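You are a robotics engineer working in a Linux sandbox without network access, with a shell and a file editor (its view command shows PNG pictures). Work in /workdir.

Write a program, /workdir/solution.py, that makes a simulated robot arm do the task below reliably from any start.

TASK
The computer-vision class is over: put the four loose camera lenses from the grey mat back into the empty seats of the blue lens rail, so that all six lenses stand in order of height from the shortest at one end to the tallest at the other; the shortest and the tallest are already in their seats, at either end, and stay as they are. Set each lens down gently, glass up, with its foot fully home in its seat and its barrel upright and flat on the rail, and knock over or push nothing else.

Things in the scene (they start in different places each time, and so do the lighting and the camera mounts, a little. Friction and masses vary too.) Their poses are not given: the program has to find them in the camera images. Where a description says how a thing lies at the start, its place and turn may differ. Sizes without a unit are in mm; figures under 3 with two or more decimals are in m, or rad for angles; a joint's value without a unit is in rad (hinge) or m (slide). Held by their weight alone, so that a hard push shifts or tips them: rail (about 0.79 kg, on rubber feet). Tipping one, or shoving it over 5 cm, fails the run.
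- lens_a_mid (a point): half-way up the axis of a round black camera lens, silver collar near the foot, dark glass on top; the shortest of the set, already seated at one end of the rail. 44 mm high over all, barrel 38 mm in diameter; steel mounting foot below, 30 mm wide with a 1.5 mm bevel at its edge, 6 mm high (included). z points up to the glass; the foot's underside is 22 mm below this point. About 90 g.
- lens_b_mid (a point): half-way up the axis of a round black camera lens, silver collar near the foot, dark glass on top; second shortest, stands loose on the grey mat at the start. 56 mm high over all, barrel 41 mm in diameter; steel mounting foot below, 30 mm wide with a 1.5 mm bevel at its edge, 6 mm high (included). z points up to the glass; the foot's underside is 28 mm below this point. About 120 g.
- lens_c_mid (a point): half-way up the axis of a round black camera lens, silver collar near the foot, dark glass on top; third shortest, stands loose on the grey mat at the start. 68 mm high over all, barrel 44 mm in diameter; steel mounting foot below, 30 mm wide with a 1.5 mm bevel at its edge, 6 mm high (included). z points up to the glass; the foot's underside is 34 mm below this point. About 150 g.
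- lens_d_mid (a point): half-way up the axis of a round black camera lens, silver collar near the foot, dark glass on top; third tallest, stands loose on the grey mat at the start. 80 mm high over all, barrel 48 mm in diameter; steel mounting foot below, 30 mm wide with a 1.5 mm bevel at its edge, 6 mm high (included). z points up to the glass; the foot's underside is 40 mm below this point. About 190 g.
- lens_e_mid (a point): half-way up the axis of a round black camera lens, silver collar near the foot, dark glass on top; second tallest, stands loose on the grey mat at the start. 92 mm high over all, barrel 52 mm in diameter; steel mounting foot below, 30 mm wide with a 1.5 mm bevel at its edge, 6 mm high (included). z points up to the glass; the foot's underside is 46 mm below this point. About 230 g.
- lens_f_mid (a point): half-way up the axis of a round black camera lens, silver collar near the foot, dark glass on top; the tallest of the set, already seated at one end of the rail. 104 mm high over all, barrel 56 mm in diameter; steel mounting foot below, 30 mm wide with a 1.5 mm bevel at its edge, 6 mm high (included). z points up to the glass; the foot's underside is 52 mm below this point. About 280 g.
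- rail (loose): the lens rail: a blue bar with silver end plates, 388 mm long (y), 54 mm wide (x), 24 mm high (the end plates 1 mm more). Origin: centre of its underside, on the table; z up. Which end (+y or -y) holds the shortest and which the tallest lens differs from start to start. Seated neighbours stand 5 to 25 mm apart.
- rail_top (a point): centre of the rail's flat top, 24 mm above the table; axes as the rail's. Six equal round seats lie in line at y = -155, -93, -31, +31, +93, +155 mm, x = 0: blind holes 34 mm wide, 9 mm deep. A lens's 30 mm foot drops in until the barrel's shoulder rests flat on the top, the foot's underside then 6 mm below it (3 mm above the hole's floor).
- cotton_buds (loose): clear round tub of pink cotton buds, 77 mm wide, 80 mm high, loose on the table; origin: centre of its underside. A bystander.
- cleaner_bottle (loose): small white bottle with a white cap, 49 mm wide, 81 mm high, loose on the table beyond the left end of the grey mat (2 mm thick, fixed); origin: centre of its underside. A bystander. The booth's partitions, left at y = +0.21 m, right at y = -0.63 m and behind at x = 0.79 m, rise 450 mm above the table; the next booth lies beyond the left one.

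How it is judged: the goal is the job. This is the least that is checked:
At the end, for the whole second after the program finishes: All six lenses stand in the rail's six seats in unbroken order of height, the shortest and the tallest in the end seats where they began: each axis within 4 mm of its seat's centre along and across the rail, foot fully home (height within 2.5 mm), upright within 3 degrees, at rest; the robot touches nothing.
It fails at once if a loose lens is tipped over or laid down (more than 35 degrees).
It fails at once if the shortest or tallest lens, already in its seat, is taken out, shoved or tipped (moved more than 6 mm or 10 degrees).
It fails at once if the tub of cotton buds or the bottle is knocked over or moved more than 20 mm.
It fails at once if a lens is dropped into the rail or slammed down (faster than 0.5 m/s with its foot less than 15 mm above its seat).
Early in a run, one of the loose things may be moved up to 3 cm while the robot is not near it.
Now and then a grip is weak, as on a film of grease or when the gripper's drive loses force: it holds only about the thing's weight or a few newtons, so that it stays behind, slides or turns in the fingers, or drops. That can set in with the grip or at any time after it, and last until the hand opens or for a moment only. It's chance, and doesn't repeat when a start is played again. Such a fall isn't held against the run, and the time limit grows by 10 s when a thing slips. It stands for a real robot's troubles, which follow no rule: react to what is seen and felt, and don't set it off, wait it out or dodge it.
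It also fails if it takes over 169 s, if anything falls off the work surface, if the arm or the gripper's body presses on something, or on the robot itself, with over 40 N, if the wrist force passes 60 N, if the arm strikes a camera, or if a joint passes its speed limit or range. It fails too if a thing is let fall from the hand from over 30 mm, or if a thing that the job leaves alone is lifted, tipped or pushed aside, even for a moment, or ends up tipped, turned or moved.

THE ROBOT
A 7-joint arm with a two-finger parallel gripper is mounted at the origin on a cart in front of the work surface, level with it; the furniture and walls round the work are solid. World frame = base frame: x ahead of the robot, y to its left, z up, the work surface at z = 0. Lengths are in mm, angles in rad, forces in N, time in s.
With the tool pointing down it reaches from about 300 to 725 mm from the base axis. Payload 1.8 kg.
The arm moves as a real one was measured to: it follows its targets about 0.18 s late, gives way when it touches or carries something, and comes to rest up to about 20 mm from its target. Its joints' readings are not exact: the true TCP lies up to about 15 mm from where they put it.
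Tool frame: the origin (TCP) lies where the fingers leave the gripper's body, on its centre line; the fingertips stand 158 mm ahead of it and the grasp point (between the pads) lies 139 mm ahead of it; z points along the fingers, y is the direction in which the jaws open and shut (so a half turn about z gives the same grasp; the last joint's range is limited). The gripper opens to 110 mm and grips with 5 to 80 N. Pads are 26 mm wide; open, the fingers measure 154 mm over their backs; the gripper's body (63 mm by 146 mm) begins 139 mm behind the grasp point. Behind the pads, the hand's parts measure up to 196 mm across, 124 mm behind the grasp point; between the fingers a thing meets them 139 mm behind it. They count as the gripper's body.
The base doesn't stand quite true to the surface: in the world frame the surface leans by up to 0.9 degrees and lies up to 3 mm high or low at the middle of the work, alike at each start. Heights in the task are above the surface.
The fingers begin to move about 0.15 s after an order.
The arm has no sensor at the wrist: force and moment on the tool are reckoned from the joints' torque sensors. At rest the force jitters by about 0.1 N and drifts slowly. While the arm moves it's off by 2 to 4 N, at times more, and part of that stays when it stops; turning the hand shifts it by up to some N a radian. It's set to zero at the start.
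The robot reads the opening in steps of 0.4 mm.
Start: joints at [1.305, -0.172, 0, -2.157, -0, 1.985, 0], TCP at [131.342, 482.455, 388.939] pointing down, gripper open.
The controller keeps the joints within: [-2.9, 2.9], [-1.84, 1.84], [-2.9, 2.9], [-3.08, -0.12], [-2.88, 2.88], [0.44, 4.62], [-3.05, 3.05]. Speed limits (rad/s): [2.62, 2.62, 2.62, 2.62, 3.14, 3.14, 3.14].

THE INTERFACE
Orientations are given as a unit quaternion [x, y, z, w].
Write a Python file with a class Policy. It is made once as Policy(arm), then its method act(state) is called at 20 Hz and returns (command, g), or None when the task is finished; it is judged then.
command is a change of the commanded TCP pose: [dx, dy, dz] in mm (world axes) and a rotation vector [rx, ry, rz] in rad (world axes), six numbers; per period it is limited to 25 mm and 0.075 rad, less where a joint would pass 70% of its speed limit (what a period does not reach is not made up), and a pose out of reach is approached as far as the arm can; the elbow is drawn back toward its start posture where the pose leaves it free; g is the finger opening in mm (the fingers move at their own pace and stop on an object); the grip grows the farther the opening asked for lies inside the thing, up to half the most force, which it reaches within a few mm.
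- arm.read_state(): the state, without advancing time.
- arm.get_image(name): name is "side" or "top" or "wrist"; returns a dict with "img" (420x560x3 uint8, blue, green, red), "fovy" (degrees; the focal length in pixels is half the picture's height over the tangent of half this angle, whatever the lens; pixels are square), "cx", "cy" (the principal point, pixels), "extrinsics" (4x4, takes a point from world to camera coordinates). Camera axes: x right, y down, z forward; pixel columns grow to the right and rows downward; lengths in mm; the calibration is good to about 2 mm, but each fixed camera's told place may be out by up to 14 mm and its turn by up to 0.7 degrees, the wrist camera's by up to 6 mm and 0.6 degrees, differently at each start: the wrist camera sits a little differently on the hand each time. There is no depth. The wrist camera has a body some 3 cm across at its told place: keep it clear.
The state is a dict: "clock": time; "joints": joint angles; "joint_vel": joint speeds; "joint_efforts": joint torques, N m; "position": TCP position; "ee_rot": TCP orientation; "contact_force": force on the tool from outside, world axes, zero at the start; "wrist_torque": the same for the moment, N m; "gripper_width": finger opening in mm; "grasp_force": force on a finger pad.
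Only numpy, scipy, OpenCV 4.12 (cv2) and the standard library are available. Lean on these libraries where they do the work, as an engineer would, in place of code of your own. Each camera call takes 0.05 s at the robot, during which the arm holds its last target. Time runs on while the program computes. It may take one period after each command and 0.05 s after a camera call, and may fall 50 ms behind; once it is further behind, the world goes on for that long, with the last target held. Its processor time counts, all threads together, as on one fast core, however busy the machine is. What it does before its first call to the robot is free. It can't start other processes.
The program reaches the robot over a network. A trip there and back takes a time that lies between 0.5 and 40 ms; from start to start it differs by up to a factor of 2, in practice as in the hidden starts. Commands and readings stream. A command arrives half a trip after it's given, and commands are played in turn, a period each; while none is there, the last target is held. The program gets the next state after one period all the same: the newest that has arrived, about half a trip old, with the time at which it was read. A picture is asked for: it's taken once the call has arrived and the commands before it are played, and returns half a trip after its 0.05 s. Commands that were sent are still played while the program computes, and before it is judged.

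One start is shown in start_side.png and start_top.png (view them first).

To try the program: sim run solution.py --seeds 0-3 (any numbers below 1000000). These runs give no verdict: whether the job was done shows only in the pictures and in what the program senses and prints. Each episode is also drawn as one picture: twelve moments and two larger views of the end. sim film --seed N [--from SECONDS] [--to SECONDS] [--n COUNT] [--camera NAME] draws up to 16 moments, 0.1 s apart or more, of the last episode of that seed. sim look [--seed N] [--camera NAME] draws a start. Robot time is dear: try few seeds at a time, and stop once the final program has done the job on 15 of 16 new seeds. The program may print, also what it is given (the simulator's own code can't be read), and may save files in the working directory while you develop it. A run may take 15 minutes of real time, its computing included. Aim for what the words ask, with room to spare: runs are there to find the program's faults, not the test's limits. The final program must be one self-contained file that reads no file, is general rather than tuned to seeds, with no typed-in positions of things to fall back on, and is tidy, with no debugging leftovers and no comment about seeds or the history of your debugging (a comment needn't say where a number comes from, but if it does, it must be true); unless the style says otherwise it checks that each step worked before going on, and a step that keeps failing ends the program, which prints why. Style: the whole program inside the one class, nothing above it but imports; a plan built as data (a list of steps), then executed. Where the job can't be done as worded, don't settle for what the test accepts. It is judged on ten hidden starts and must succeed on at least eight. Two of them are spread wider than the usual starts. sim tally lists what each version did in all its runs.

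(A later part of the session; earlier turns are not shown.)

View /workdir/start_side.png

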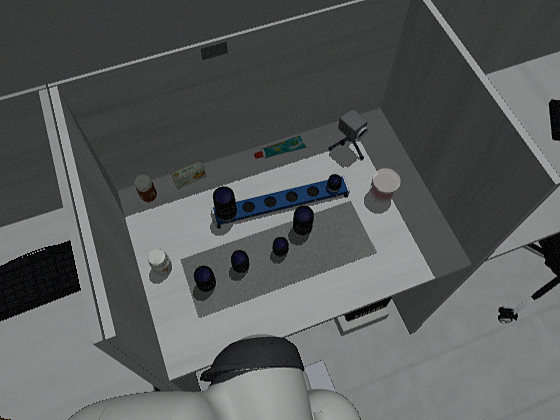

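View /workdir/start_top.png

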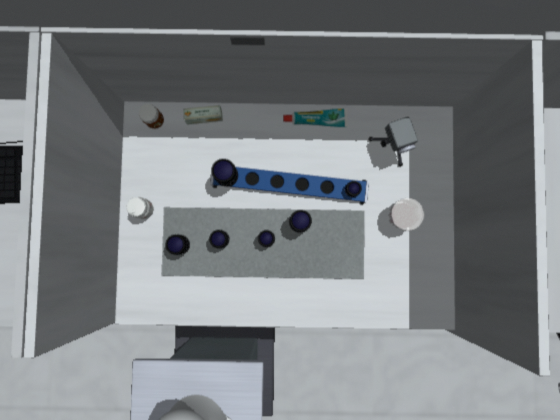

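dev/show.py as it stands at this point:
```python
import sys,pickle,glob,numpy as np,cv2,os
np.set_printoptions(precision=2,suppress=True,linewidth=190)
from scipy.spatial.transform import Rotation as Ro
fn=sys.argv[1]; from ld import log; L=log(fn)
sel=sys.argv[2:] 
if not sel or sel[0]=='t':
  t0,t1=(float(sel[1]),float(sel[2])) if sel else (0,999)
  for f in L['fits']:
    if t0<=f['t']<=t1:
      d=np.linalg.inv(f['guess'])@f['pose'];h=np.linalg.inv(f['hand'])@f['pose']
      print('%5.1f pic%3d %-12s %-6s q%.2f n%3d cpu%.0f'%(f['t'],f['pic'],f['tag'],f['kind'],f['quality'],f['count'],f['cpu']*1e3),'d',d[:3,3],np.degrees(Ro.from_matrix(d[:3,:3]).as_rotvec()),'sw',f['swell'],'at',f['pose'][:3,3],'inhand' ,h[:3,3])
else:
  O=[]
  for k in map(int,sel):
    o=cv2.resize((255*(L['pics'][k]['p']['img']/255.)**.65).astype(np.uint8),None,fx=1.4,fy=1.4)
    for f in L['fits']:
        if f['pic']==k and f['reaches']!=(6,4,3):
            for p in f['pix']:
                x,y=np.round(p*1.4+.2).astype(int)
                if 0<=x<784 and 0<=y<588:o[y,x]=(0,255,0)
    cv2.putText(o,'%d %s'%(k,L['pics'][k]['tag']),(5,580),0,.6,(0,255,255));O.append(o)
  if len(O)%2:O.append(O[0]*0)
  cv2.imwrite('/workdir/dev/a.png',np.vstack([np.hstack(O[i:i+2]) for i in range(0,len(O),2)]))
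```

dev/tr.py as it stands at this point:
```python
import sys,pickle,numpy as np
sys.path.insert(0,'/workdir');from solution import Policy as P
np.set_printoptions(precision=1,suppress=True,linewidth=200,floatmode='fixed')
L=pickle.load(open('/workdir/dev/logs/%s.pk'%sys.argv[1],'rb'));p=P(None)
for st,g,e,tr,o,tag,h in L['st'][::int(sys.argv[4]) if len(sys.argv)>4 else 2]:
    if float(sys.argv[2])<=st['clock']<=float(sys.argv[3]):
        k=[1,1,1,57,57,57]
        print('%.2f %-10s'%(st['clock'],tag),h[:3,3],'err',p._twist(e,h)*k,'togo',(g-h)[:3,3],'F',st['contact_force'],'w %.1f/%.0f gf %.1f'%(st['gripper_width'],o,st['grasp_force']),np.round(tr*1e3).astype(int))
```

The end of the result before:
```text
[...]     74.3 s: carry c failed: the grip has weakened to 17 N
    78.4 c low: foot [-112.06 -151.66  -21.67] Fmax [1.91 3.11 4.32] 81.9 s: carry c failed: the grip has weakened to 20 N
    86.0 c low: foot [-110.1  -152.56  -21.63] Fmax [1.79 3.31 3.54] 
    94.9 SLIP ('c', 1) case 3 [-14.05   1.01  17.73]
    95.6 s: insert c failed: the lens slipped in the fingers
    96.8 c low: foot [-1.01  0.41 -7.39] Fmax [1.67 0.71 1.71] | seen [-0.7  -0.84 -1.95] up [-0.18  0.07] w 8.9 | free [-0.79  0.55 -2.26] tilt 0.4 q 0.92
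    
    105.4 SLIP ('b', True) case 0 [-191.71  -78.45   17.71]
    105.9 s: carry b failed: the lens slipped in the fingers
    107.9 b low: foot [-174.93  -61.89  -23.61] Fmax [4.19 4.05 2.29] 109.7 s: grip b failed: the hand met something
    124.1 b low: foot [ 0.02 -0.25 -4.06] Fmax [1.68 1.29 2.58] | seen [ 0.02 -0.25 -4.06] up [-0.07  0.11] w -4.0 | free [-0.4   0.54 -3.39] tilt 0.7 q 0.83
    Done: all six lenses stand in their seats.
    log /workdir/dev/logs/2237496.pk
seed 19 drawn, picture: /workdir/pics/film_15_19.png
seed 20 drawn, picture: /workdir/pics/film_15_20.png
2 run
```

```bash
cd /workdir; python3 dev/show.py 2239324 t 104 118 | cut -c1-175;python3 dev/show.py 2239324 t 127 165 | grep -E "rim|glass"| cut -c1-175; python3 dev/tr.py 2239324 104 117 4 | cut -c1-135; python3 dev/show.py 2237496 t 105 113| cut -c1-175
```

```bash
cd /workdir; sim film --seed 19 --from 104 --to 117 --n 12 --camera wrist
```

```text
104.2 pic180 insert b     barrel q0.98 n 90 cpu12 d [ 0.7  -0.1   0.47] [-0.09 -0.59  0.  ] sw [-0.15 -0.  ] at [ 546.39 -313.34   36.49] inhand [ -0.31   1.18 -51.36]
104.3 pic182 set_down b   glass  q0.99 n 72 cpu8 d [-0.78  0.5   1.27] [ 0. -0. -0.] sw [-0.] at [ 553.93 -314.65   37.65] inhand [ -0.46   1.15 -50.55]
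104.3 pic182 set_down b   barrel q0.93 n 90 cpu16 d [ 0.44 -0.2   0.3 ] [-0.19 -0.35 -0.  ] sw [-0.47 -0.  ] at [ 553.67 -315.06   37.95] inhand [ -0.03   0.95 -50.25]
105.8 pic183 set_down b/low glass  q0.83 n 72 cpu28 d [ -5.94   0.45 -13.77] [0.01 0.   0.  ] sw [-0.] at [ 547.32 -313.65   16.69] inhand [ -1.    -0.43 -64.01]
105.8 pic183 set_down b/low barrel q0.67 n 96 cpu28 d [-0.75  1.86 -0.78] [ 1.88  0.49 -0.  ] sw [-0.54 -0.  ] at [ 549.28 -313.17   15.93] inhand [ -1.74   1.45 -64.75]
105.8 pic183 set_down b/low barrel q0.94 n 99 cpu20 d [2.21 3.86 2.68] [ 4.45 -1.53 -0.  ] sw [-0.55  0.  ] at [ 559.89 -317.69   20.97] inhand [  1.19  12.53 -59.55]
105.8 pic183 set_down b/low barrel q0.95 n 99 cpu28 d [8.22 5.83 2.74] [ 6.62 -8.2  -0.  ] sw [-0.67  0.  ] at [ 559.23 -317.1    20.04] inhand [  0.7   11.8  -60.49]
105.8 pic183 set_down b/low barrel q0.78 n 99 cpu28 d [-1.56  2.42 -7.62] [2.47 0.7  0.  ] sw [-0.93  0.  ] at [ 551.58 -301.52   10.37] inhand [-13.55   2.14 -70.39]
105.8 pic183 set_down b/low barrel q0.73 n102 cpu32 d [-5.57  8.01 -7.07] [7.08 4.48 0.  ] sw [-0.9 -0. ] at [ 549.5  -300.41   10.34] inhand [-14.36  -0.07 -70.45]
105.8 pic183 set_down b/low barrel q0.74 n100 cpu28 d [-9.32 13.59 -4.62] [12.88  7.57 -0.  ] sw [-1.14  0.  ] at [ 551.54 -304.81   10.69] inhand [-10.29   2.57 -70.04]
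105.8 pic183 set_down b/low barrel q0.94 n 99 cpu24 d [-5.55 17.75  4.42] [19.42  6.18 -0.  ] sw [-0.87  0.  ] at [ 558.3  -316.31   19.15] inhand [  0.07  10.78 -61.4 ]
105.8 pic183 set_down b/low barrel q0.95 n 97 cpu12 d [-7.29 12.43  4.02] [13.79  8.45 -0.  ] sw [-0.65  0.  ] at [ 559.32 -317.23   20.34] inhand [  0.82  11.9  -60.18]
105.8 pic183 set_down b/low barrel q0.95 n 99 cpu12 d [-4.08  6.33  3.03] [ 7.13  5.18 -0.  ] sw [-0.7  0. ] at [ 559.59 -317.8    20.91] inhand [  1.34  12.25 -59.61]
105.8 pic183 set_down b/low barrel q0.96 n 99 cpu16 d [ 2.22 -9.72  3.4 ] [-10.12  -1.56  -0.  ] sw [-0.61  0.  ] at [ 560.25 -317.75   21.03] inhand [  1.2   12.89 -59.48]
105.8 pic183 set_down b/low barrel q0.83 n 92 cpu16 d [-0.99 -8.75 -5.59] [-6.55  1.6  -0.  ] sw [-0.55 -0.  ] at [ 560.16 -295.08   14.89] inhand [-21.18   9.67 -65.83]
105.8 pic183 set_down b/low barrel q0.86 n103 cpu16 d [-9.21 -7.16  0.61] [-7.86 11.57 -0.  ] sw [-0.5 -0. ] at [ 544.68 -281.2    26.45] inhand [-32.82  -7.77 -54.58]
105.8 pic183 set_down b/low barrel q0.86 n103 cpu16 d [-14.96   7.2    2.59] [ 6.84 17.5   0.  ] sw [-0.59  0.  ] at [ 542.63 -281.88   26.93] inhand [-31.86  -9.71 -54.12]
105.8 pic183 set_down b/low barrel q0.75 n100 cpu16 d [-11.59  25.43  -1.44] [23.35  9.86  0.  ] sw [-1.33  0.  ] at [ 547.82 -301.98    9.91] inhand [-12.56  -1.5  -70.89]
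105.8 pic183 set_down b/low barrel q0.67 n102 cpu16 d [-25.7   16.18   1.76] [15.6  23.49 -0.  ] sw [-1.19  0.  ] at [ 547.5  -306.84   10.92] inhand [ -7.72  -1.15 -69.84]
105.8 pic183 set_down b/low barrel q0.99 n 94 cpu16 d [-21.24   9.65   6.54] [10.87 23.33  0.  ] sw [-0.3 -0. ] at [ 556.53 -316.6    18.96] inhand [  0.6    9.07 -61.61]
105.8 pic183 set_down b/low barrel q0.84 n104 cpu20 d [-12.97  -0.29   5.16] [-0.12 15.61  0.  ] sw [-0.24 -0.  ] at [ 561.57 -318.65   22.59] inhand [  1.89  14.3  -57.89]
106.5 pic184 set_down b/low glass  q0.75 n 72 cpu24 d [-2.33 -0.69 -2.85] [0.01 0.01 0.  ] sw [0.] at [ 545.21 -312.44   14.92] inhand [ -1.6   -3.44 -66.51]
106.5 pic184 set_down b/low barrel q0.66 n120 cpu44 d [-3.48  2.2  -3.44] [ 2.1   2.25 -0.  ] sw [-2.23  0.02] at [ 547.92 -309.3    11.52] inhand [ -5.07  -1.16 -69.91]
106.5 pic184 set_down b/low barrel q0.88 n122 cpu20 d [1.61 4.65 3.13] [ 4.87 -0.69 -0.  ] sw [-0.52  0.  ] at [ 558.56 -316.     19.8 ] inhand [ -0.    10.21 -61.46]
106.5 pic184 set_down b/low barrel q0.90 n121 cpu20 d [7.66 7.44 3.9 ] [ 7.96 -7.28  0.  ] sw [-0.41  0.  ] at [ 558.61 -315.72   19.71] inhand [ -0.28  10.23 -61.56]
106.5 pic184 set_down b/low barrel q0.79 n118 cpu28 d [ 0.11  3.34 -5.27] [ 3.45 -0.57 -0.  ] sw [-1.19  0.  ] at [ 550.05 -302.49   10.64] inhand [-12.1   -0.01 -70.84]
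106.5 pic184 set_down b/low barrel q0.85 n117 cpu24 d [-3.15 11.38 -3.86] [10.88  2.56  0.  ] sw [-0.74 -0.  ] at [ 550.66 -302.47   11.05] inhand [-12.21   0.59 -70.42]
106.5 pic184 set_down b/low barrel q0.78 n111 cpu24 d [-10.02  12.98  -2.85] [12.28  9.03  0.  ] sw [-0.98  0.  ] at [ 549.21 -302.87   10.78] inhand [-11.6   -0.78 -70.7 ]
106.5 pic184 set_down b/low barrel q0.72 n120 cpu20 d [-11.38  13.21   0.48] [13.62 10.94  0.  ] sw [-0.74  0.  ] at [ 552.05 -309.08   13.31] inhand [ -5.88   2.87 -68.08]
106.5 pic184 set_down b/low barrel q0.90 n121 cpu24 d [-7.04 13.86  5.43] [15.05  8.91 -0.  ] sw [-0.67  0.  ] at [ 558.61 -316.22   20.03] inhand [  0.21  10.29 -61.24]
106.5 pic184 set_down b/low barrel q0.88 n121 cpu24 d [-4.69  7.35  3.69] [7.84 6.16 0.  ] sw [-0.55  0.  ] at [ 558.5  -316.03   19.86] inhand [  0.04  10.16 -61.41]
106.5 pic184 set_down b/low barrel q0.90 n121 cpu20 d [ 1.8  -8.85  3.87] [-9.84 -0.8   0.  ] sw [-0.56  0.  ] at [ 558.77 -316.22   20.07] inhand [  0.19  10.46 -61.19]
106.5 pic184 set_down b/low barrel q0.75 n118 cpu12 d [ 1.99 -7.48 -5.25] [-5.82 -1.37 -0.  ] sw [-0.67 -0.  ] at [ 558.7  -297.05   12.86] inhand [-18.72   7.76 -68.58]
106.5 pic184 set_down b/low barrel q0.84 n120 cpu16 d [-9.57 -8.93  3.11] [-10.08  11.82   0.  ] sw [-0.46  0.  ] at [ 540.68 -280.47   27.08] inhand [-32.7  -12.58 -54.69]
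106.5 pic184 set_down b/low barrel q0.83 n114 cpu16 d [-15.17   5.79   4.38] [ 5.62 17.85  0.  ] sw [-0.51  0.  ] at [ 539.61 -281.03   27.25] inhand [-32.   -13.55 -54.53]
106.5 pic184 set_down b/low barrel q0.84 n110 cpu16 d [-9.71 28.16  2.68] [27.59  8.95 -0.  ] sw [-0.9 -0. ] at [ 549.59 -303.24   10.77] inhand [-11.29  -0.36 -70.7 ]
106.5 pic184 set_down b/low barrel q0.72 n117 cpu16 d [-25.4   19.64   4.41] [19.77 24.37 -0.  ] sw [-1.88  0.01] at [ 549.45 -306.02   10.7 ] inhand [ -8.52  -0.1  -70.75]
106.5 pic184 set_down b/low barrel q0.90 n121 cpu20 d [-19.4   13.95   9.1 ] [15.56 23.23  0.  ] sw [-0.69  0.  ] at [ 558.57 -316.57   20.32] inhand [  0.56  10.3  -60.94]
106.5 pic184 set_down b/low barrel q0.94 n114 cpu16 d [-11.78   1.25   6.2 ] [ 0.92 15.41  0.  ] sw [-0.71  0.01] at [ 560.51 -318.27   22.59] inhand [  1.95  12.43 -58.63]
107.0 pic185 grip b       glass  q0.89 n 72 cpu24 d [-2.24 -0.53 -1.92] [ 0.01  0.   -0.  ] sw [0.] at [ 545.48 -313.42   17.85] inhand [ -0.84  -3.46 -63.7 ]
107.0 pic185 grip b       barrel q0.67 n121 cpu40 d [-2.26  3.31 -2.6 ] [ 3.34  1.39 -0.  ] sw [-1.68  0.01] at [ 549.1  -311.65   15.29] inhand [ -3.09  -0.1  -66.24]
107.0 pic185 grip b       barrel q0.89 n122 cpu20 d [0.81 3.9  1.37] [ 4.57 -0.32 -0.  ] sw [-0.52  0.  ] at [ 558.53 -316.11   20.86] inhand [ -0.04   9.81 -60.54]
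107.0 pic185 grip b       barrel q0.90 n121 cpu24 d [7.12 6.74 1.89] [ 7.61 -7.01  0.  ] sw [-0.43  0.  ] at [ 558.57 -315.84   20.64] inhand [ -0.32   9.81 -60.76]
107.0 pic185 grip b       barrel q0.80 n118 cpu24 d [-0.82  2.24 -7.58] [ 2.4   0.07 -0.  ] sw [-1.25  0.01] at [ 549.44 -302.     11.45] inhand [-12.66  -1.08 -70.16]
107.0 pic185 grip b       barrel q0.80 n116 cpu20 d [-6.22  9.24 -6.61] [8.56 5.36 0.  ] sw [-0.61 -0.  ] at [ 549.   -299.77   11.9 ] inhand [-14.81  -1.84 -69.73]
107.0 pic185 grip b       barrel q0.78 n119 cpu28 d [-9.95 13.98 -4.9 ] [13.42  8.23 -0.  ] sw [-1.45  0.01] at [ 550.12 -304.01   11.53] inhand [-10.77  -0.13 -70.06]
107.0 pic185 grip b       barrel q0.78 n120 cpu24 d [-12.56  12.71  -1.83] [12.95 11.12 -0.  ] sw [-1.02  0.  ] at [ 551.7  -309.05   13.87] inhand [ -6.02   2.13 -67.66]
107.0 pic185 grip b       barrel q0.91 n120 cpu20 d [-8.6  13.3   3.75] [14.57  9.72  0.  ] sw [-0.25 -0.  ] at [ 558.52 -315.88   21.03] inhand [ -0.27   9.76 -60.37]
107.0 pic185 grip b       barrel q0.89 n121 cpu24 d [-5.74  6.62  2.05] [7.41 6.59 0.  ] sw [-0.53  0.  ] at [ 558.39 -316.1    20.95] inhand [ -0.04   9.66 -60.45]
107.0 pic185 grip b       barrel q0.92 n121 cpu24 d [  0.8  -10.06   2.26] [-10.13  -0.28  -0.  ] sw [-0.47  0.  ] at [ 558.79 -316.14   21.03] inhand [ -0.05  10.07 -60.36]
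107.0 pic185 grip b       barrel q0.81 n120 cpu28 d [ 8.03 -3.67 -3.29] [-1.84 -7.82  0.  ] sw [-1.04  0.  ] at [ 561.02 -305.08   16.74] inhand [-11.29  10.76 -64.73]
107.0 pic185 grip b       barrel q0.84 n120 cpu20 d [-8.15 -7.8  -0.66] [-8.66 10.75  0.  ] sw [-0.67  0.  ] at [ 542.14 -281.3    26.  ] inhand [-32.23 -11.38 -55.87]
107.0 pic185 grip b       barrel q0.83 n114 cpu32 d [-14.16   7.45   1.02] [ 6.52 16.78  0.  ] sw [-0.66  0.  ] at [ 540.52 -281.88   26.35] inhand [-31.43 -12.91 -55.53]
107.0 pic185 grip b       barrel q0.81 n101 cpu28 d [-14.33  26.58   0.55] [25.21 13.45  0.  ] sw [-0.39 -0.01] at [ 548.22 -299.31   12.43] inhand [-15.15  -2.68 -69.22]
107.0 pic185 grip b       barrel q0.79 n112 cpu32 d [-26.56  19.71   3.49] [19.8  24.84 -0.  ] sw [-1.88  0.01] at [ 549.64 -306.15   12.41] inhand [ -8.59  -0.3  -69.16]
107.0 pic185 grip b       barrel q0.91 n121 cpu28 d [-21.07  13.38   7.68] [15.01 23.67  0.  ] sw [-0.55 -0.  ] at [ 558.42 -316.56   21.26] inhand [  0.42   9.75 -60.14]
107.0 pic185 grip b       barrel q0.94 n113 cpu24 d [-13.16  -0.07   4.47] [ 0.2  15.53  0.  ] sw [-0.84  0.01] at [ 560.15 -318.47   23.14] inhand [  2.05  11.72 -58.22]
109.9 pic186 grip b       glass  q0.47 n 72 cpu16 d [ -6.5   -0.24 -14.56] [ 0.01  0.   -0.  ] sw [-0.] at [ 538.46 -310.04    6.  ] inhand [ -3.67  -6.07 -64.83]
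109.9 pic186 grip b       barrel q0.43 n101 cpu44 d [-2.08  0.17 -2.53] [-0.1   0.91 -0.  ] sw [-0.77  0.  ] at [ 538.95 -308.      3.49] inhand [ -5.75  -5.89 -67.35]
109.9 pic186 grip b       barrel q0.85 n105 cpu24 d [ 1.77 15.23  6.29] [16.01  0.15  0.  ] sw [-0.3 -0. ] at [ 561.5  -315.18   15.93] inhand [ -1.91  17.52 -55.04]
109.9 pic186 grip b       barrel q0.63 n105 cpu32 d [-4.93 -3.44 -5.36] [-3.01  4.23  0.  ] sw [-0.79 -0.  ] at [ 544.36 -298.26    1.86] inhand [-16.15  -1.93 -69.05]
109.9 pic186 grip b       barrel q0.59 n 98 cpu36 d [-2.    3.72 -4.54] [ 3.79  1.64 -0.  ] sw [-0.82  0.  ] at [ 543.95 -298.21    2.81] inhand [-16.15  -2.34 -68.1 ]
109.9 pic186 grip b       barrel q0.65 n 93 cpu28 d [-4.7   9.1   1.77] [9.94 5.26 0.  ] sw [-0.51 -0.  ] at [ 542.42 -299.05    8.13] inhand [-15.13  -3.7  -62.76]
109.9 pic186 grip b       barrel q0.60 n 85 cpu32 d [-0.22 10.48  5.46] [12.48  1.73 -0.  ] sw [-0.95  0.01] at [ 539.97 -310.06   10.43] inhand [ -3.89  -4.55 -60.41]
109.9 pic186 grip b       barrel q0.65 n 83 cpu32 d [-16.27   8.02   3.16] [ 8.69 17.21  0.  ] sw [-0.6 -0. ] at [ 541.24 -300.8     7.03] inhand [-13.22  -4.63 -63.86]
109.9 pic186 grip b       barrel q0.55 n103 cpu28 d [-15.71   2.68  -2.5 ] [ 2.62 14.06  0.  ] sw [-0.87  0.  ] at [ 541.88 -305.14    1.71] inhand [ -8.99  -3.41 -69.16]
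109.9 pic186 grip b       barrel q0.88 n105 cpu32 d [-3.51 17.63  7.38] [18.83  6.22  0.  ] sw [-0.47  0.  ] at [ 561.27 -315.58   16.06] inhand [ -1.48  17.35 -54.9 ]
109.9 pic186 grip b       barrel q0.94 n 93 cpu24 d [5.12 5.75 6.87] [ 3.96 -2.21 -0.  ] sw [-0.88  0.01] at [ 563.3  -318.84   20.15] inhand [  1.44  19.85 -50.82]
109.9 pic186 grip b       barrel q0.65 n116 cpu28 d [-1.73 -6.12 -4.08] [-4.62  2.6   0.  ] sw [-0.81  0.  ] at [ 553.32 -291.78    6.57] inhand [-23.86   6.05 -64.43]
109.9 pic186 grip b       barrel q0.57 n 97 cpu28 d [ 2.01  5.94 -4.23] [ 5.9  -0.57  0.  ] sw [-0.28 -0.01] at [ 547.67 -287.51    6.71] inhand [-27.28  -0.15 -64.27]
109.9 pic186 grip b       barrel q0.78 n 85 cpu32 d [-14.13  -4.51   5.37] [-5.88 17.09 -0.  ] sw [-0.49  0.  ] at [ 523.09 -279.47   21.72] inhand [-31.83 -25.53 -49.12]
109.9 pic186 grip b       barrel q0.57 n 72 cpu40 d [-15.54   5.41   6.61] [ 6.6  18.28 -0.  ] sw [-0.52  0.  ] at [ 524.77 -292.42   14.86] inhand [-19.22 -22.08 -55.95]
109.9 pic186 grip b       barrel q0.48 n 87 cpu40 d [-10.72  12.46  11.47] [16.81 17.1   0.  ] sw [-0.79  0.01] at [ 536.33 -314.07   14.72] inhand [  0.58  -7.56 -56.08]
109.9 pic186 grip b       barrel q0.56 n112 cpu32 d [-32.06   9.29   1.05] [ 9.66 28.18  0.  ] sw [-2.06  0.01] at [ 548.43 -305.51   -1.25] inhand [ -9.54   3.1  -72.16]
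109.9 pic186 grip b       barrel q0.90 n104 cpu28 d [-8.17 11.84  8.98] [11.65 14.05 -0.  ] sw [-0.92  0.01] at [ 562.65 -318.78   20.4 ] inhand [  1.47  19.19 -50.56]
109.9 pic186 grip b       barrel q0.94 n 95 cpu20 d [0.17 0.11 0.2 ] [-0.   -0.09 -0.  ] sw [-0.96  0.01] at [ 563.27 -318.99   20.38] inhand [  1.6   19.84 -50.58]
109.9 pic187 grip b       barrel q0.94 n 95 cpu20 d [0.54 0.45 0.76] [ 0.   -0.07 -0.  ] sw [-1.1   0.01] at [ 563.26 -319.31   21.05] inhand [  1.94  19.87 -49.91]
109.9 pic188 set_down b   glass  q0.49 n 72 cpu36 d [-2.35 -1.26 -1.24] [ 0.01  0.01 -0.  ] sw [0.] at [ 537.57 -311.87   11.6 ] inhand [ -1.73  -6.68 -59.22]
109.9 pic188 set_down b   barrel q0.49 n102 cpu32 d [-2.71 -0.42 -2.92] [-0.56  1.48  0.  ] sw [-0.99  0.  ] at [ 537.56 -309.12    8.69] inhand [ -4.44  -7.09 -62.14]
109.9 pic188 set_down b   barrel q0.87 n105 cpu20 d [-0.02 15.02  1.62] [16.22  0.43  0.  ] sw [-0.43 -0.  ] at [ 561.51 -315.3    16.9 ] inhand [ -1.76  17.54 -54.07]
109.9 pic188 set_down b   barrel q0.58 n110 cpu36 d [-3.91 -1.73 -8.43] [-0.88  2.57 -0.  ] sw [-1.44  0.01] at [ 545.46 -301.02    4.53] inhand [-13.55  -0.45 -66.38]
109.9 pic188 set_down b   barrel q0.58 n103 cpu24 d [-3.08  3.99 -8.75] [3.61 2.23 0.  ] sw [-0.71 -0.  ] at [ 543.62 -298.29    4.47] inhand [-15.99  -2.65 -66.44]
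109.9 pic188 set_down b   barrel q0.62 n 91 cpu32 d [-1.02  3.29 -0.51] [ 3.65  1.21 -0.  ] sw [-0.72  0.  ] at [ 535.06 -303.43   11.66] inhand [ -9.73 -10.35 -59.17]
109.9 pic188 set_down b   barrel q0.60 n 81 cpu28 d [-14.51   8.9   -2.7 ] [ 8.4  13.85  0.  ] sw [-1.03  0.  ] at [ 538.25 -297.29    8.29] inhand [-16.24  -8.09 -62.59]
109.9 pic188 set_down b   barrel q0.53 n 81 cpu32 d [-11.93   0.69   2.26] [ 1.47 12.96 -0.  ] sw [-1.19  0.01] at [ 532.42 -305.85   13.08] inhand [ -6.97 -12.62 -57.72]
109.9 pic188 set_down b   barrel q0.66 n109 cpu28 d [-19.96   8.46 -10.24] [ 8.   14.22  0.  ] sw [-2.1   0.01] at [ 547.2  -304.94   -0.99] inhand [ -9.9    1.79 -71.89]
109.9 pic188 set_down b   barrel q0.89 n105 cpu28 d [-4.81 18.48  4.06] [19.9   5.92 -0.  ] sw [-0.78  0.  ] at [ 561.78 -316.68   18.35] inhand [ -0.43  18.01 -52.61]
109.9 pic188 set_down b   barrel q0.93 n 94 cpu20 d [3.39 4.36 2.  ] [ 4.29 -2.12 -0.  ] sw [-0.96  0.01] at [ 563.49 -319.05   20.76] inhand [  1.65  20.06 -50.21]
109.9 pic188 set_down b   barrel q0.63 n117 cpu24 d [-4.11 -9.04 -9.06] [-6.39  5.11 -0.  ] sw [-1.23  0.  ] at [ 551.76 -289.42    7.58] inhand [-25.94   4.16 -63.42]
109.9 pic188 set_down b   barrel q0.76 n106 cpu28 d [ -9.22 -15.34   0.95] [-18.1   12.58  -0.  ] sw [-0.37 -0.  ] at [ 526.82 -278.36   21.6 ] inhand [-33.43 -22.01 -49.27]
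109.9 pic188 set_down b   barrel q0.76 n 84 cpu28 d [-14.74  -1.82   1.21] [-4.7  17.83  0.  ] sw [-0.75  0.  ] at [ 523.85 -279.43   23.01] inhand [-31.95 -24.79 -47.84]
109.9 pic188 set_down b   barrel q0.56 n 71 cpu32 d [-16.91  11.32  -1.69] [ 8.29 16.45 -0.  ] sw [-0.68 -0.  ] at [ 526.   -293.12   10.46] inhand [-18.65 -20.8  -60.35]
109.9 pic188 set_down b   barrel q0.38 n 86 cpu28 d [-2.21  3.9   8.25] [8.28 8.97 0.  ] sw [-0.67  0.01] at [ 525.23 -322.79   22.36] inhand [ 10.78 -17.27 -48.33]
109.9 pic188 set_down b   barrel q0.64 n115 cpu40 d [-28.95  16.81   1.  ] [17.9  24.91  0.  ] sw [-1.51  0.01] at [ 554.57 -311.18    5.66] inhand [ -4.8   10.02 -65.27]
109.9 pic188 set_down b   barrel q0.90 n104 cpu24 d [-11.98  10.66   4.59] [11.34 14.53 -0.  ] sw [-0.92  0.01] at [ 562.3  -318.44   20.5 ] inhand [  1.22  18.79 -50.45]
113.5 pic189 set_down b/low glass  q0.92 n 72 cpu20 d [-0.92 -0.98  1.24] [-0.01  0.    0.  ] sw [0.] at [ 562.79 -318.37    3.6 ] inhand [  2.17  18.17 -49.9 ]
113.5 pic189 set_down b/low barrel q0.85 n 97 cpu28 d [-1.24  0.07 -1.65] [0.56 0.54 0.  ] sw [-1.39  0.01] at [ 563.05 -317.15    1.96] inhand [  0.98  18.96 -51.39]
114.0 pic190 set_down b/low glass  q0.97 n 72 cpu16 d [-2.6  -2.27 -2.14] [-0. -0.  0.] sw [-0.] at [ 561.4  -316.12   -0.14] inhand [ -1.36  16.99 -49.76]
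114.0 pic190 set_down b/low barrel q0.89 n109 cpu28 d [1.64 0.12 0.64] [-0.14 -1.4  -0.  ] sw [-0.85  0.01] at [ 561.28 -317.77    0.49] inhand [  0.26  16.81 -49.08]
115.5 pic191 grip b       glass  q0.99 n 72 cpu16 d [-2.41 -2.14 -1.6 ] [ 0. -0.  0.] sw [-0.] at [ 560.94 -315.53   -1.12] inhand [ -1.49  17.   -50.09]
115.5 pic191 grip b       barrel q0.90 n109 cpu28 d [1.58 0.16 0.77] [-0.15 -1.31 -0.  ] sw [-0.78  0.  ] at [ 560.87 -317.12   -0.36] inhand [  0.06  16.8  -49.28]
128.4 pic200 insert b     rim    q0.19 n 62 cpu36 d [1.36 1.96 0.22] [-0.    0.    0.03] sw [-0.   -1.33  0.2 ] at [ 603.17 -233.32   25.15] inhand [-62.4   70.77 -42.88]
130.5 pic203 insert b     rim    q0.13 n 61 cpu20 d [ 0.   -0.   -0.11] [ 0.   -0.   -0.01] sw [-0.   -0.57 -0.21] at [ 601.55 -235.07   24.81] inhand [-59.84  70.33 -40.68]
130.5 pic205 set_down b   glass  q0.99 n 72 cpu16 d [-1.28  1.74  0.08] [-0.  0.  0.] sw [0.] at [ 522.56 -283.92   24.48] inhand [ -0.32  -0.86 -39.35]
132.7 pic206 set_down b/low glass  q0.97 n 72 cpu20 d [-0.62  1.2  -0.08] [0. 0. 0.] sw [0.] at [ 518.49 -281.31   -1.01] inhand [ -0.53  -0.62 -39.53]
133.2 pic207 set_down b/low glass  q0.99 n 72 cpu16 d [-0.31  2.83 -0.16] [0. 0. 0.] sw [0.] at [ 518.06 -281.17   -1.35] inhand [  1.78   3.94 -29.02]
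138.9 pic208 survey       rim    q1.00 n 59 cpu12 d [-1.43  1.09 -0.07] [-0.04 -0.01  0.75] sw [-0.   -0.9  -0.48] at [ 632.03 -238.63   22.86] inhand [ 214.26 -113.4  -443.5 
142.9 pic209 survey       rim    q1.00 n 62 cpu28 d [ 0.01 -0.55  1.03] [-0.13 -0.11  0.97] sw [ 0.01 -0.27 -0.26] at [ 632.   -239.18   25.94] inhand [ -38.78  115.95 -133.65
142.9 pic209 survey       glass  q0.97 n 72 cpu28 d [ 0.06  2.69 -1.92] [-0.  0.  0.] sw [-0.] at [ 517.46 -280.68   -1.69] inhand [   2.28    0.87 -159.64]
146.0 pic210 grip b       glass  q0.96 n 72 cpu16 d [-0.24  2.48  0.79] [-0.  0. -0.] sw [0.] at [ 517.22 -280.78   -1.49] inhand [  2.89   3.58 -40.01]
148.4 pic211 grip b       glass  q0.96 n 72 cpu24 d [-0.5   1.39  0.16] [ 0. -0.  0.] sw [-0.] at [ 514.12 -281.14   -0.86] inhand [  2.09  -0.36 -41.93]
151.7 pic218 insert b     rim    q1.00 n 62 cpu20 d [-1.5  -0.71  0.97] [-0.04 -0.02  0.49] sw [ 0.01 -0.16  0.05] at [ 632.47 -239.37   25.89] inhand [-62.41  78.25 -35.81]
156.5 pic230 insert b     rim    q0.87 n 62 cpu20 d [-1.54 -0.07  0.8 ] [-0.03 -0.01  0.4 ] sw [ 0.01  0.22 -0.11] at [ 634.92 -239.59   26.7 ] inhand [-67.2   68.68 -49.72]
163.2 pic242 release b    glass  q1.00 n 72 cpu8 d [-1.96  1.71 -0.77] [-0. -0. -0.] sw [-0.] at [ 629.27 -330.02   15.9 ] inhand [  3.82   4.59 -26.34]
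104.03 insert b   [ 542.2 -313.5   86.7] err [-0.4 -0.2 -0.2 -0.0  0.0 -0.1] togo [ 7.4 -1.3  0.2] F [-0.9 -0.4 -2.5] w 37.0/29 gf 40.0
104.29 set_down b/low [ 549.8 -314.6   88.4] err [0.0 0.0 0.0 0.0 0.0 0.0] togo [ 0.1 -0.0 -0.6] F [-0.2 -0.6 -3.2] w 37.0/29 gf 14.0 [
104.62 set_down b/low [ 556.9 -316.0   85.3] err [ 7.0 -1.3 -2.4  0.1  0.1  0.2] togo [-6.8  1.3  0.0] F [ 0.1 -0.7 -2.8] w 38.7/29 gf 
104.82 set_down b/low [ 552.7 -315.6   86.8] err [ 2.8 -0.9  0.8  0.0 -0.0 -0.0] togo [-2.5  0.8 -3.8] F [ 0.8 -1.3 -1.3] w 38.7/29 gf 
105.02 set_down b/low [ 551.9 -315.4   85.1] err [ 1.7 -0.7  1.4  0.0 -0.0 -0.0] togo [-1.5  0.7 -4.5] F [ 0.1 -1.5  0.7] w 38.7/29 gf 
105.22 set_down b/low [ 550.8 -315.5   83.8] err [ 0.5 -0.8  2.4  0.0  0.0 -0.1] togo [-0.2  0.7 -5.6] F [-0.7 -1.0  0.8] w 38.7/29 gf 
105.42 set_down b/low [ 549.6 -315.2   82.2] err [-0.9 -0.4  3.2  0.0  0.1 -0.1] togo [ 1.2  0.3 -6.3] F [-2.5 -1.6  2.8] w 38.7/29 gf 
105.62 set_down b/low [ 548.8 -315.1   81.1] err [0.0 0.0 0.0 0.0 0.0 0.0] togo [0.0 0.0 0.0] F [-4.0 -2.0  5.5] w 38.7/29 gf 14.0 [ -2
106.12 set_down b/low [ 548.6 -315.8   81.4] err [-0.3 -0.7  0.3 -0.0 -0.1 -0.1] togo [ 0.3  0.7 -0.3] F [-2.6 -0.6  2.2] w 41.2/50 gf 
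106.33 set_down b/low [ 548.7 -315.6   81.3] err [-0.2 -0.4  0.3 -0.0 -0.1 -0.0] togo [ 0.2  0.4 -0.3] F [-0.8 -1.0 -0.4] w 48.4/50 gf 
106.53 grip b     [ 549.0 -315.1   81.4] err [ 0.2  0.0  0.3 -0.0 -0.1  0.0] togo [-0.2 -0.0 -0.3] F [-0.8 -1.3 -0.5] w 49.9/50 gf 0.1 
107.35 grip b     [ 549.3 -315.3   81.3] err [ 0.6 -0.1  0.6 -0.0 -0.0  0.0] togo [-1.0  0.2 -1.8] F [-1.0 -0.8 -0.6] w 49.9/50 gf 0.2 
107.55 grip b     [ 548.9 -315.2   80.4] err [ 0.5 -0.1  0.8  0.0  0.1 -0.0] togo [-2.9  0.3 -8.1] F [-1.4 -0.3  0.2] w 49.9/50 gf 0.3 
107.75 grip b     [ 543.9 -315.7   72.9] err [-2.7 -0.7 -1.5  0.1  0.5 -0.0] togo [ 1.6  0.8 -2.1] F [-2.1 -1.4 -0.2] w 49.9/50 gf 1.3 
107.95 grip b     [ 542.0 -315.2   69.6] err [-3.8 -0.3 -2.0  0.1  0.6 -0.0] togo [3.5 0.3 1.2] F [-2.9  0.1  1.7] w 49.9/50 gf 1.7 [ -
108.15 grip b     [ 543.8 -314.7   72.6] err [-1.8  0.2  1.6  0.0  0.4  0.1] togo [ 1.7 -0.1 -1.8] F [-2.0 -0.8  2.1] w 49.9/50 gf 1.5 
108.35 grip b     [ 542.6 -314.2   70.6] err [-2.9  0.7 -0.2  0.1  0.4  0.0] togo [ 2.9 -0.7  0.2] F [-2.1 -1.0  0.7] w 49.9/50 gf 1.6 
108.55 grip b     [ 542.7 -314.4   70.5] err [-2.8  0.5 -0.4  0.1  0.4  0.0] togo [ 2.8 -0.5  0.3] F [-2.6 -0.8  1.2] w 49.9/50 gf 1.9 
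108.75 grip b     [ 542.9 -314.6   70.6] err [-2.6  0.3 -0.3  0.0  0.3  0.0] togo [ 2.6 -0.3  0.3] F [-2.6 -0.7  1.6] w 49.9/50 gf 2.0 
108.95 grip b     [ 543.1 -314.6   70.7] err [-2.4  0.3 -0.1  0.0  0.3  0.0] togo [ 2.4 -0.3  0.1] F [-3.5 -0.8  1.6] w 49.9/50 gf 2.2 
109.15 grip b     [ 543.3 -314.7   70.8] err [-2.2  0.2  0.0  0.0  0.3  0.0] togo [ 2.2 -0.2 -0.0] F [-4.1 -0.3  1.7] w 49.9/50 gf 2.4 
109.35 grip b     [ 543.5 -314.7   70.9] err [-2.0  0.2  0.1  0.0  0.2  0.0] togo [ 2.0 -0.2 -0.1] F [-4.6 -0.5  1.9] w 49.9/29 gf 2.5 
109.55 grip b     [ 543.5 -314.9   70.8] err [-2.0  0.0  0.0  0.1  0.2 -0.0] togo [ 2.0 -0.0 -0.0] F [-6.6 -0.8  1.0] w 40.1/29 gf 36.6
109.75 grip b     [ 543.5 -314.8   70.8] err [-2.0  0.1  0.0  0.1  0.2 -0.0] togo [ 2.0 -0.1 -0.0] F [-6.9 -0.8  1.3] w 40.1/29 gf 36.6
110.75 set_down b [ 543.5 -314.8   70.9] err [-0.2  0.1 -0.1 -0.1 -0.3  0.0] togo [ 1.0 -0.3  0.3] F [-7.0 -0.8  1.3] w 40.1/29 gf 36.6
110.95 set_down b [ 544.1 -314.7   71.8] err [-0.4  0.3  0.7 -0.1 -0.7  0.1] togo [ 7.6 -1.9  1.1] F [-1.4 -1.3  0.1] w 40.1/29 gf 36.5
111.15 set_down b [ 546.6 -309.8   79.7] err [-3.3  6.4  7.2  0.6 -0.4  0.3] togo [15.2 -9.0 -4.3] F [ 0.4  0.1 -1.1] w 40.1/29 gf 36.5
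111.35 set_down b [ 545.9 -302.2   72.6] err [-12.9  16.0  -2.0   1.5  -0.3   0.4] togo [ 23.2 -18.3   4.5] F [ 1.1 -1.4 -1.7] w 40.1/2
111.55 set_down b/low [ 540.2 -297.8   54.1] err [-26.1  22.1 -22.4   2.4  -0.1   0.3] togo [ 29.8 -22.9  22.2] F [ 3.5 -2.4  6.2] w 40
111.75 set_down b/low [ 564.1 -313.8   60.4] err [ -5.0   6.7 -15.9   0.2  -3.5   0.5] togo [ 6.0 -6.9 13.5] F [-1.1 -1.7 -4.4] w 37.8/
111.95 set_down b/low [ 568.6 -316.1   64.7] err [-1.3  4.5 -9.8 -0.3 -4.5  0.6] togo [ 1.5 -4.6  6.8] F [-2.8 -0.1 -1.0] w 38.2/29 gf 
112.15 set_down b/low [ 568.8 -316.9   62.5] err [-1.2  3.8 -9.7 -0.5 -4.3  0.7] togo [ 1.3 -3.8  6.6] F [-3.1 -1.3 -1.2] w 38.2/29 gf 
112.35 set_down b/low [ 568.6 -317.1   59.4] err [ -1.5   3.6 -10.5  -0.6  -4.2   0.7] togo [ 1.5 -3.6  7.4] F [-0.5 -1.1 -2.0] w 38.2/
112.55 set_down b/low [ 567.9 -317.8   57.4] err [ -2.3   2.9 -10.2  -0.7  -4.0   0.8] togo [ 2.3 -2.9  7.0] F [ 0.8 -1.1  0.9] w 38.2/
112.75 set_down b/low [ 567.8 -317.9   57.3] err [-2.3  2.8 -7.9 -0.7 -4.0  0.8] togo [ 2.4 -2.7  4.7] F [ 1.9 -1.2  1.9] w 38.2/29 gf 
112.95 set_down b/low [ 567.6 -318.2   57.1] err [-2.6  2.5 -5.7 -0.8 -4.0  0.8] togo [ 2.6 -2.5  2.5] F [ 1.3 -1.0  4.5] w 38.2/29 gf 
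113.15 set_down b/low [ 567.4 -318.4   56.9] err [-2.9  2.3 -3.5 -0.8 -3.9  0.8] togo [ 2.9 -2.3  0.4] F [ 1.1 -0.2  7.4] w 38.2/29 gf 
113.35 set_down b/low [ 567.1 -318.7   56.7] err [-0.1 -0.1 -0.1 -0.0  0.0 -0.0] togo [0.1 0.1 0.1] F [ 1.0  0.6 10.1] w 38.2/29 gf 38.
113.62 set_down b/low [ 567.2 -319.1   56.7] err [ 0.0 -0.5 -0.0 -0.2 -0.6  0.1] togo [-0.0  0.5  0.0] F [-0.6  1.3  9.6] w 38.2/50 gf 
113.82 set_down b/low [ 566.2 -319.5   53.7] err [-1.0 -0.9 -3.0 -0.3 -0.7  0.1] togo [1.0 0.9 3.0] F [ 0.2 -0.2  1.9] w 49.1/50 gf 0.7
114.08 grip b     [ 565.7 -319.8   52.0] err [-1.5 -1.2 -4.7 -0.3 -0.7  0.1] togo [1.5 1.2 4.7] F [-1.5  1.5  5.2] w 49.9/50 gf 3.3 [ 2
114.28 grip b     [ 565.7 -319.8   52.0] err [-1.5 -1.2 -4.7 -0.3 -0.7  0.1] togo [1.5 1.2 4.7] F [-1.5  1.5  5.3] w 49.9/50 gf 3.3 [ 2
114.47 grip b     [ 565.7 -319.8   52.0] err [-1.5 -1.2 -4.8 -0.3 -0.7  0.1] togo [1.5 1.2 4.8] F [-1.4  1.5  5.4] w 49.9/50 gf 3.3 [ 2
114.67 grip b     [ 565.6 -319.8   51.9] err [-1.5 -1.2 -4.9 -0.3 -0.6  0.1] togo [1.5 1.2 4.9] F [-1.1  1.9  6.3] w 49.9/50 gf 3.4 [ 2
114.88 grip b     [ 565.6 -319.8   51.8] err [-1.6 -1.1 -5.0 -0.3 -0.6  0.1] togo [1.6 1.1 5.0] F [-0.7  1.4  7.1] w 49.9/50 gf 3.6 [ 2
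115.08 grip b     [ 565.6 -319.7   51.7] err [-1.6 -1.1 -5.1 -0.3 -0.6  0.1] togo [1.6 1.1 5.1] F [-0.5  1.1  7.8] w 49.9/50 gf 3.8 [ 2
115.28 grip b     [ 565.6 -319.6   51.6] err [-1.6 -1.0 -5.2 -0.3 -0.6  0.1] togo [1.6 1.0 5.2] F [-0.6  0.6  8.4] w 49.9/50 gf 4.0 [ 2
115.47 grip b     [ 565.6 -319.5   51.4] err [-1.6 -0.9 -5.3 -0.3 -0.6  0.1] togo [1.6 0.9 5.3] F [-0.6  0.1  9.4] w 49.9/50 gf 4.2 [ 2
115.74 grip b     [ 565.5 -319.5   51.3] err [-1.6 -0.9 -5.4 -0.2 -0.5  0.2] togo [0.6 1.3 4.3] F [-0.5  0.1 11.0] w 49.9/50 gf 4.6 [ 2
115.94 grip b     [ 566.5 -320.4   50.6] err [ 0.2 -2.1 -5.2 -0.1  0.7  0.4] togo [-2.9  3.1  2.2] F [-9.0  3.8 13.2] w 49.9/50 gf 9.3 
116.14 grip b     [ 585.6 -330.7   51.1] err [18.2 -9.7  0.0 -2.2 -7.6 -0.4] togo [-18.2   9.7  -0.0] F [ 2.6 -1.5  3.5] w 49.9/63 gf 0
116.34 grip b     [ 555.2 -317.0   42.4] err [-12.3   4.0  -8.6  -0.1  -3.0  -0.7] togo [12.3 -4.0  8.6] F [-2.8 -0.8 -2.2] w 62.7/63 g
116.54 grip b     [ 558.7 -317.7   34.7] err [ -8.8   3.3 -16.3  -0.1  -1.6  -0.2] togo [ 8.8 -3.3 21.2] F [-1.3  0.8  1.6] w 62.7/63 g
116.74 grip b     [ 558.3 -317.9   36.0] err [ -9.2   3.1 -19.0  -0.1  -1.6  -0.2] togo [ 9.2 -3.1 39.8] F [ 1.0 -0.2 -1.0] w 63.1/63 g
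116.94 grip b     [ 560.7 -319.1   48.0] err [ -6.8   1.9 -22.7  -0.3  -1.8  -0.0] togo [ 6.8 -1.9 57.5] F [-0.8 -1.4 -2.8] w 63.1/63 g
105.1 pic171 carry b      barrel q0.97 n 89 cpu16 d [ 0.16  0.01 -0.68] [-0.19 -0.67 -0.  ] sw [-0.09 -0.01] at [ 393.58 -252.39   31.15] inhand [ -0.26   0.35 -53.22]
105.4 pic172 carry b      barrel q0.91 n 90 cpu12 d [ 0.1   0.2  -0.69] [ 0.02 -0.6  -0.  ] sw [-0.14 -0.01] at [ 401.68 -247.22   32.03] inhand [ -0.32   0.54 -53.23]
105.7 pic173 carry b      barrel q0.93 n 90 cpu12 d [0.02 0.04 0.45] [ 0.28  0.19 -0.  ] sw [-0.69  0.  ] at [ 413.59 -236.48   32.65] inhand [ -0.4    0.37 -52.09]
105.9 pic174 carry b      barrel q0.26 n 93 cpu20 d [3.31 2.13 2.33] [-0.52  0.6   0.  ] sw [-0.56  0.  ] at [ 432.52 -227.08   36.98] inhand [  2.89   2.46 -50.21]
105.9 pic175 carry b      barrel q0.23 n 91 cpu16 d [-0.06  1.35  9.19] [-0.13  1.17  0.  ] sw [-0.99  0.02] at [ 435.9  -219.83   43.99] inhand [ -0.47   1.68 -43.35]
105.9 pic176 set_down b   glass  q0.93 n 72 cpu16 d [-11.88  -1.4  -39.42] [-0. -0.  0.] sw [-0.] at [ 419.02 -230.41   -4.85] inhand [ 13.74 -19.22 -91.95]
105.9 pic176 set_down b   barrel q0.98 n106 cpu24 d [ 0.37 -0.32  1.06] [-0.3  -0.21 -0.  ] sw [ 0.13 -0.  ] at [ 418.69 -230.77   -3.79] inhand [ 14.11 -19.54 -90.89]
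107.9 pic177 set_down b/low glass  q0.85 n 72 cpu20 d [-1.72 -1.1   4.82] [-0. -0.  0.] sw [0.] at [ 419.08 -230.64   -3.74] inhand [ 13.55 -18.3  -86.09]
107.9 pic177 set_down b/low barrel q0.98 n106 cpu24 d [ 0.29 -0.11  1.22] [-0.06 -0.06 -0.  ] sw [ 0.01 -0.  ] at [ 418.97 -230.92   -2.53] inhand [ 13.84 -18.4  -84.87]
108.4 pic178 set_down b/low glass  q0.89 n 72 cpu24 d [-2.61 -1.17 -1.23] [-0. -0.  0.] sw [-0.] at [ 419.04 -230.52   -3.76] inhand [ 13.43 -18.34 -86.11]
108.4 pic178 set_down b/low barrel q0.97 n108 cpu24 d [0.27 0.01 0.35] [-0.01 -0.2  -0.  ] sw [ 0.1 -0. ] at [ 419.06 -230.79   -3.41] inhand [ 13.7  -18.33 -85.76]
108.6 pic179 grip b       glass  q0.90 n 72 cpu20 d [-2.42 -1.08 -1.1 ] [-0. -0. -0.] sw [-0.] at [ 419.12 -230.5    -4.51] inhand [ 13.4  -18.26 -86.86]
108.6 pic179 grip b       barrel q0.98 n108 cpu24 d [ 0.09 -0.47  0.34] [-0.49 -0.02  0.  ] sw [ 0.13 -0.01] at [ 418.66 -230.59   -4.18] inhand [ 13.5  -18.73 -86.52]
111.6 pic180 approach b   rim    q0.00 n  4 cpu4 d [0. 0. 0.] [0. 0. 0.] sw [ 0. -1.  0.] at [593.43 -77.07  21.42] inhand [-154.42  173.49 -140.68]
111.6 pic180 approach b   glass  q1.00 n 72 cpu8 d [-2.51  0.04 -5.55] [-0. -0. -0.] sw [-0.] at [ 422.59 -230.33   -9.73] inhand [  -0.64    3.03 -171.35]
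111.6 pic180 approach b   barrel q1.00 n148 cpu12 d [ 0.93 -0.7   0.88] [-0.66 -0.59 -0.  ] sw [-0.05  0.  ] at [ 421.89 -231.26   -8.85] inhand [   0.29    2.33 -170.47]
```

```text
picture: /workdir/pics/part_0_19.png
```

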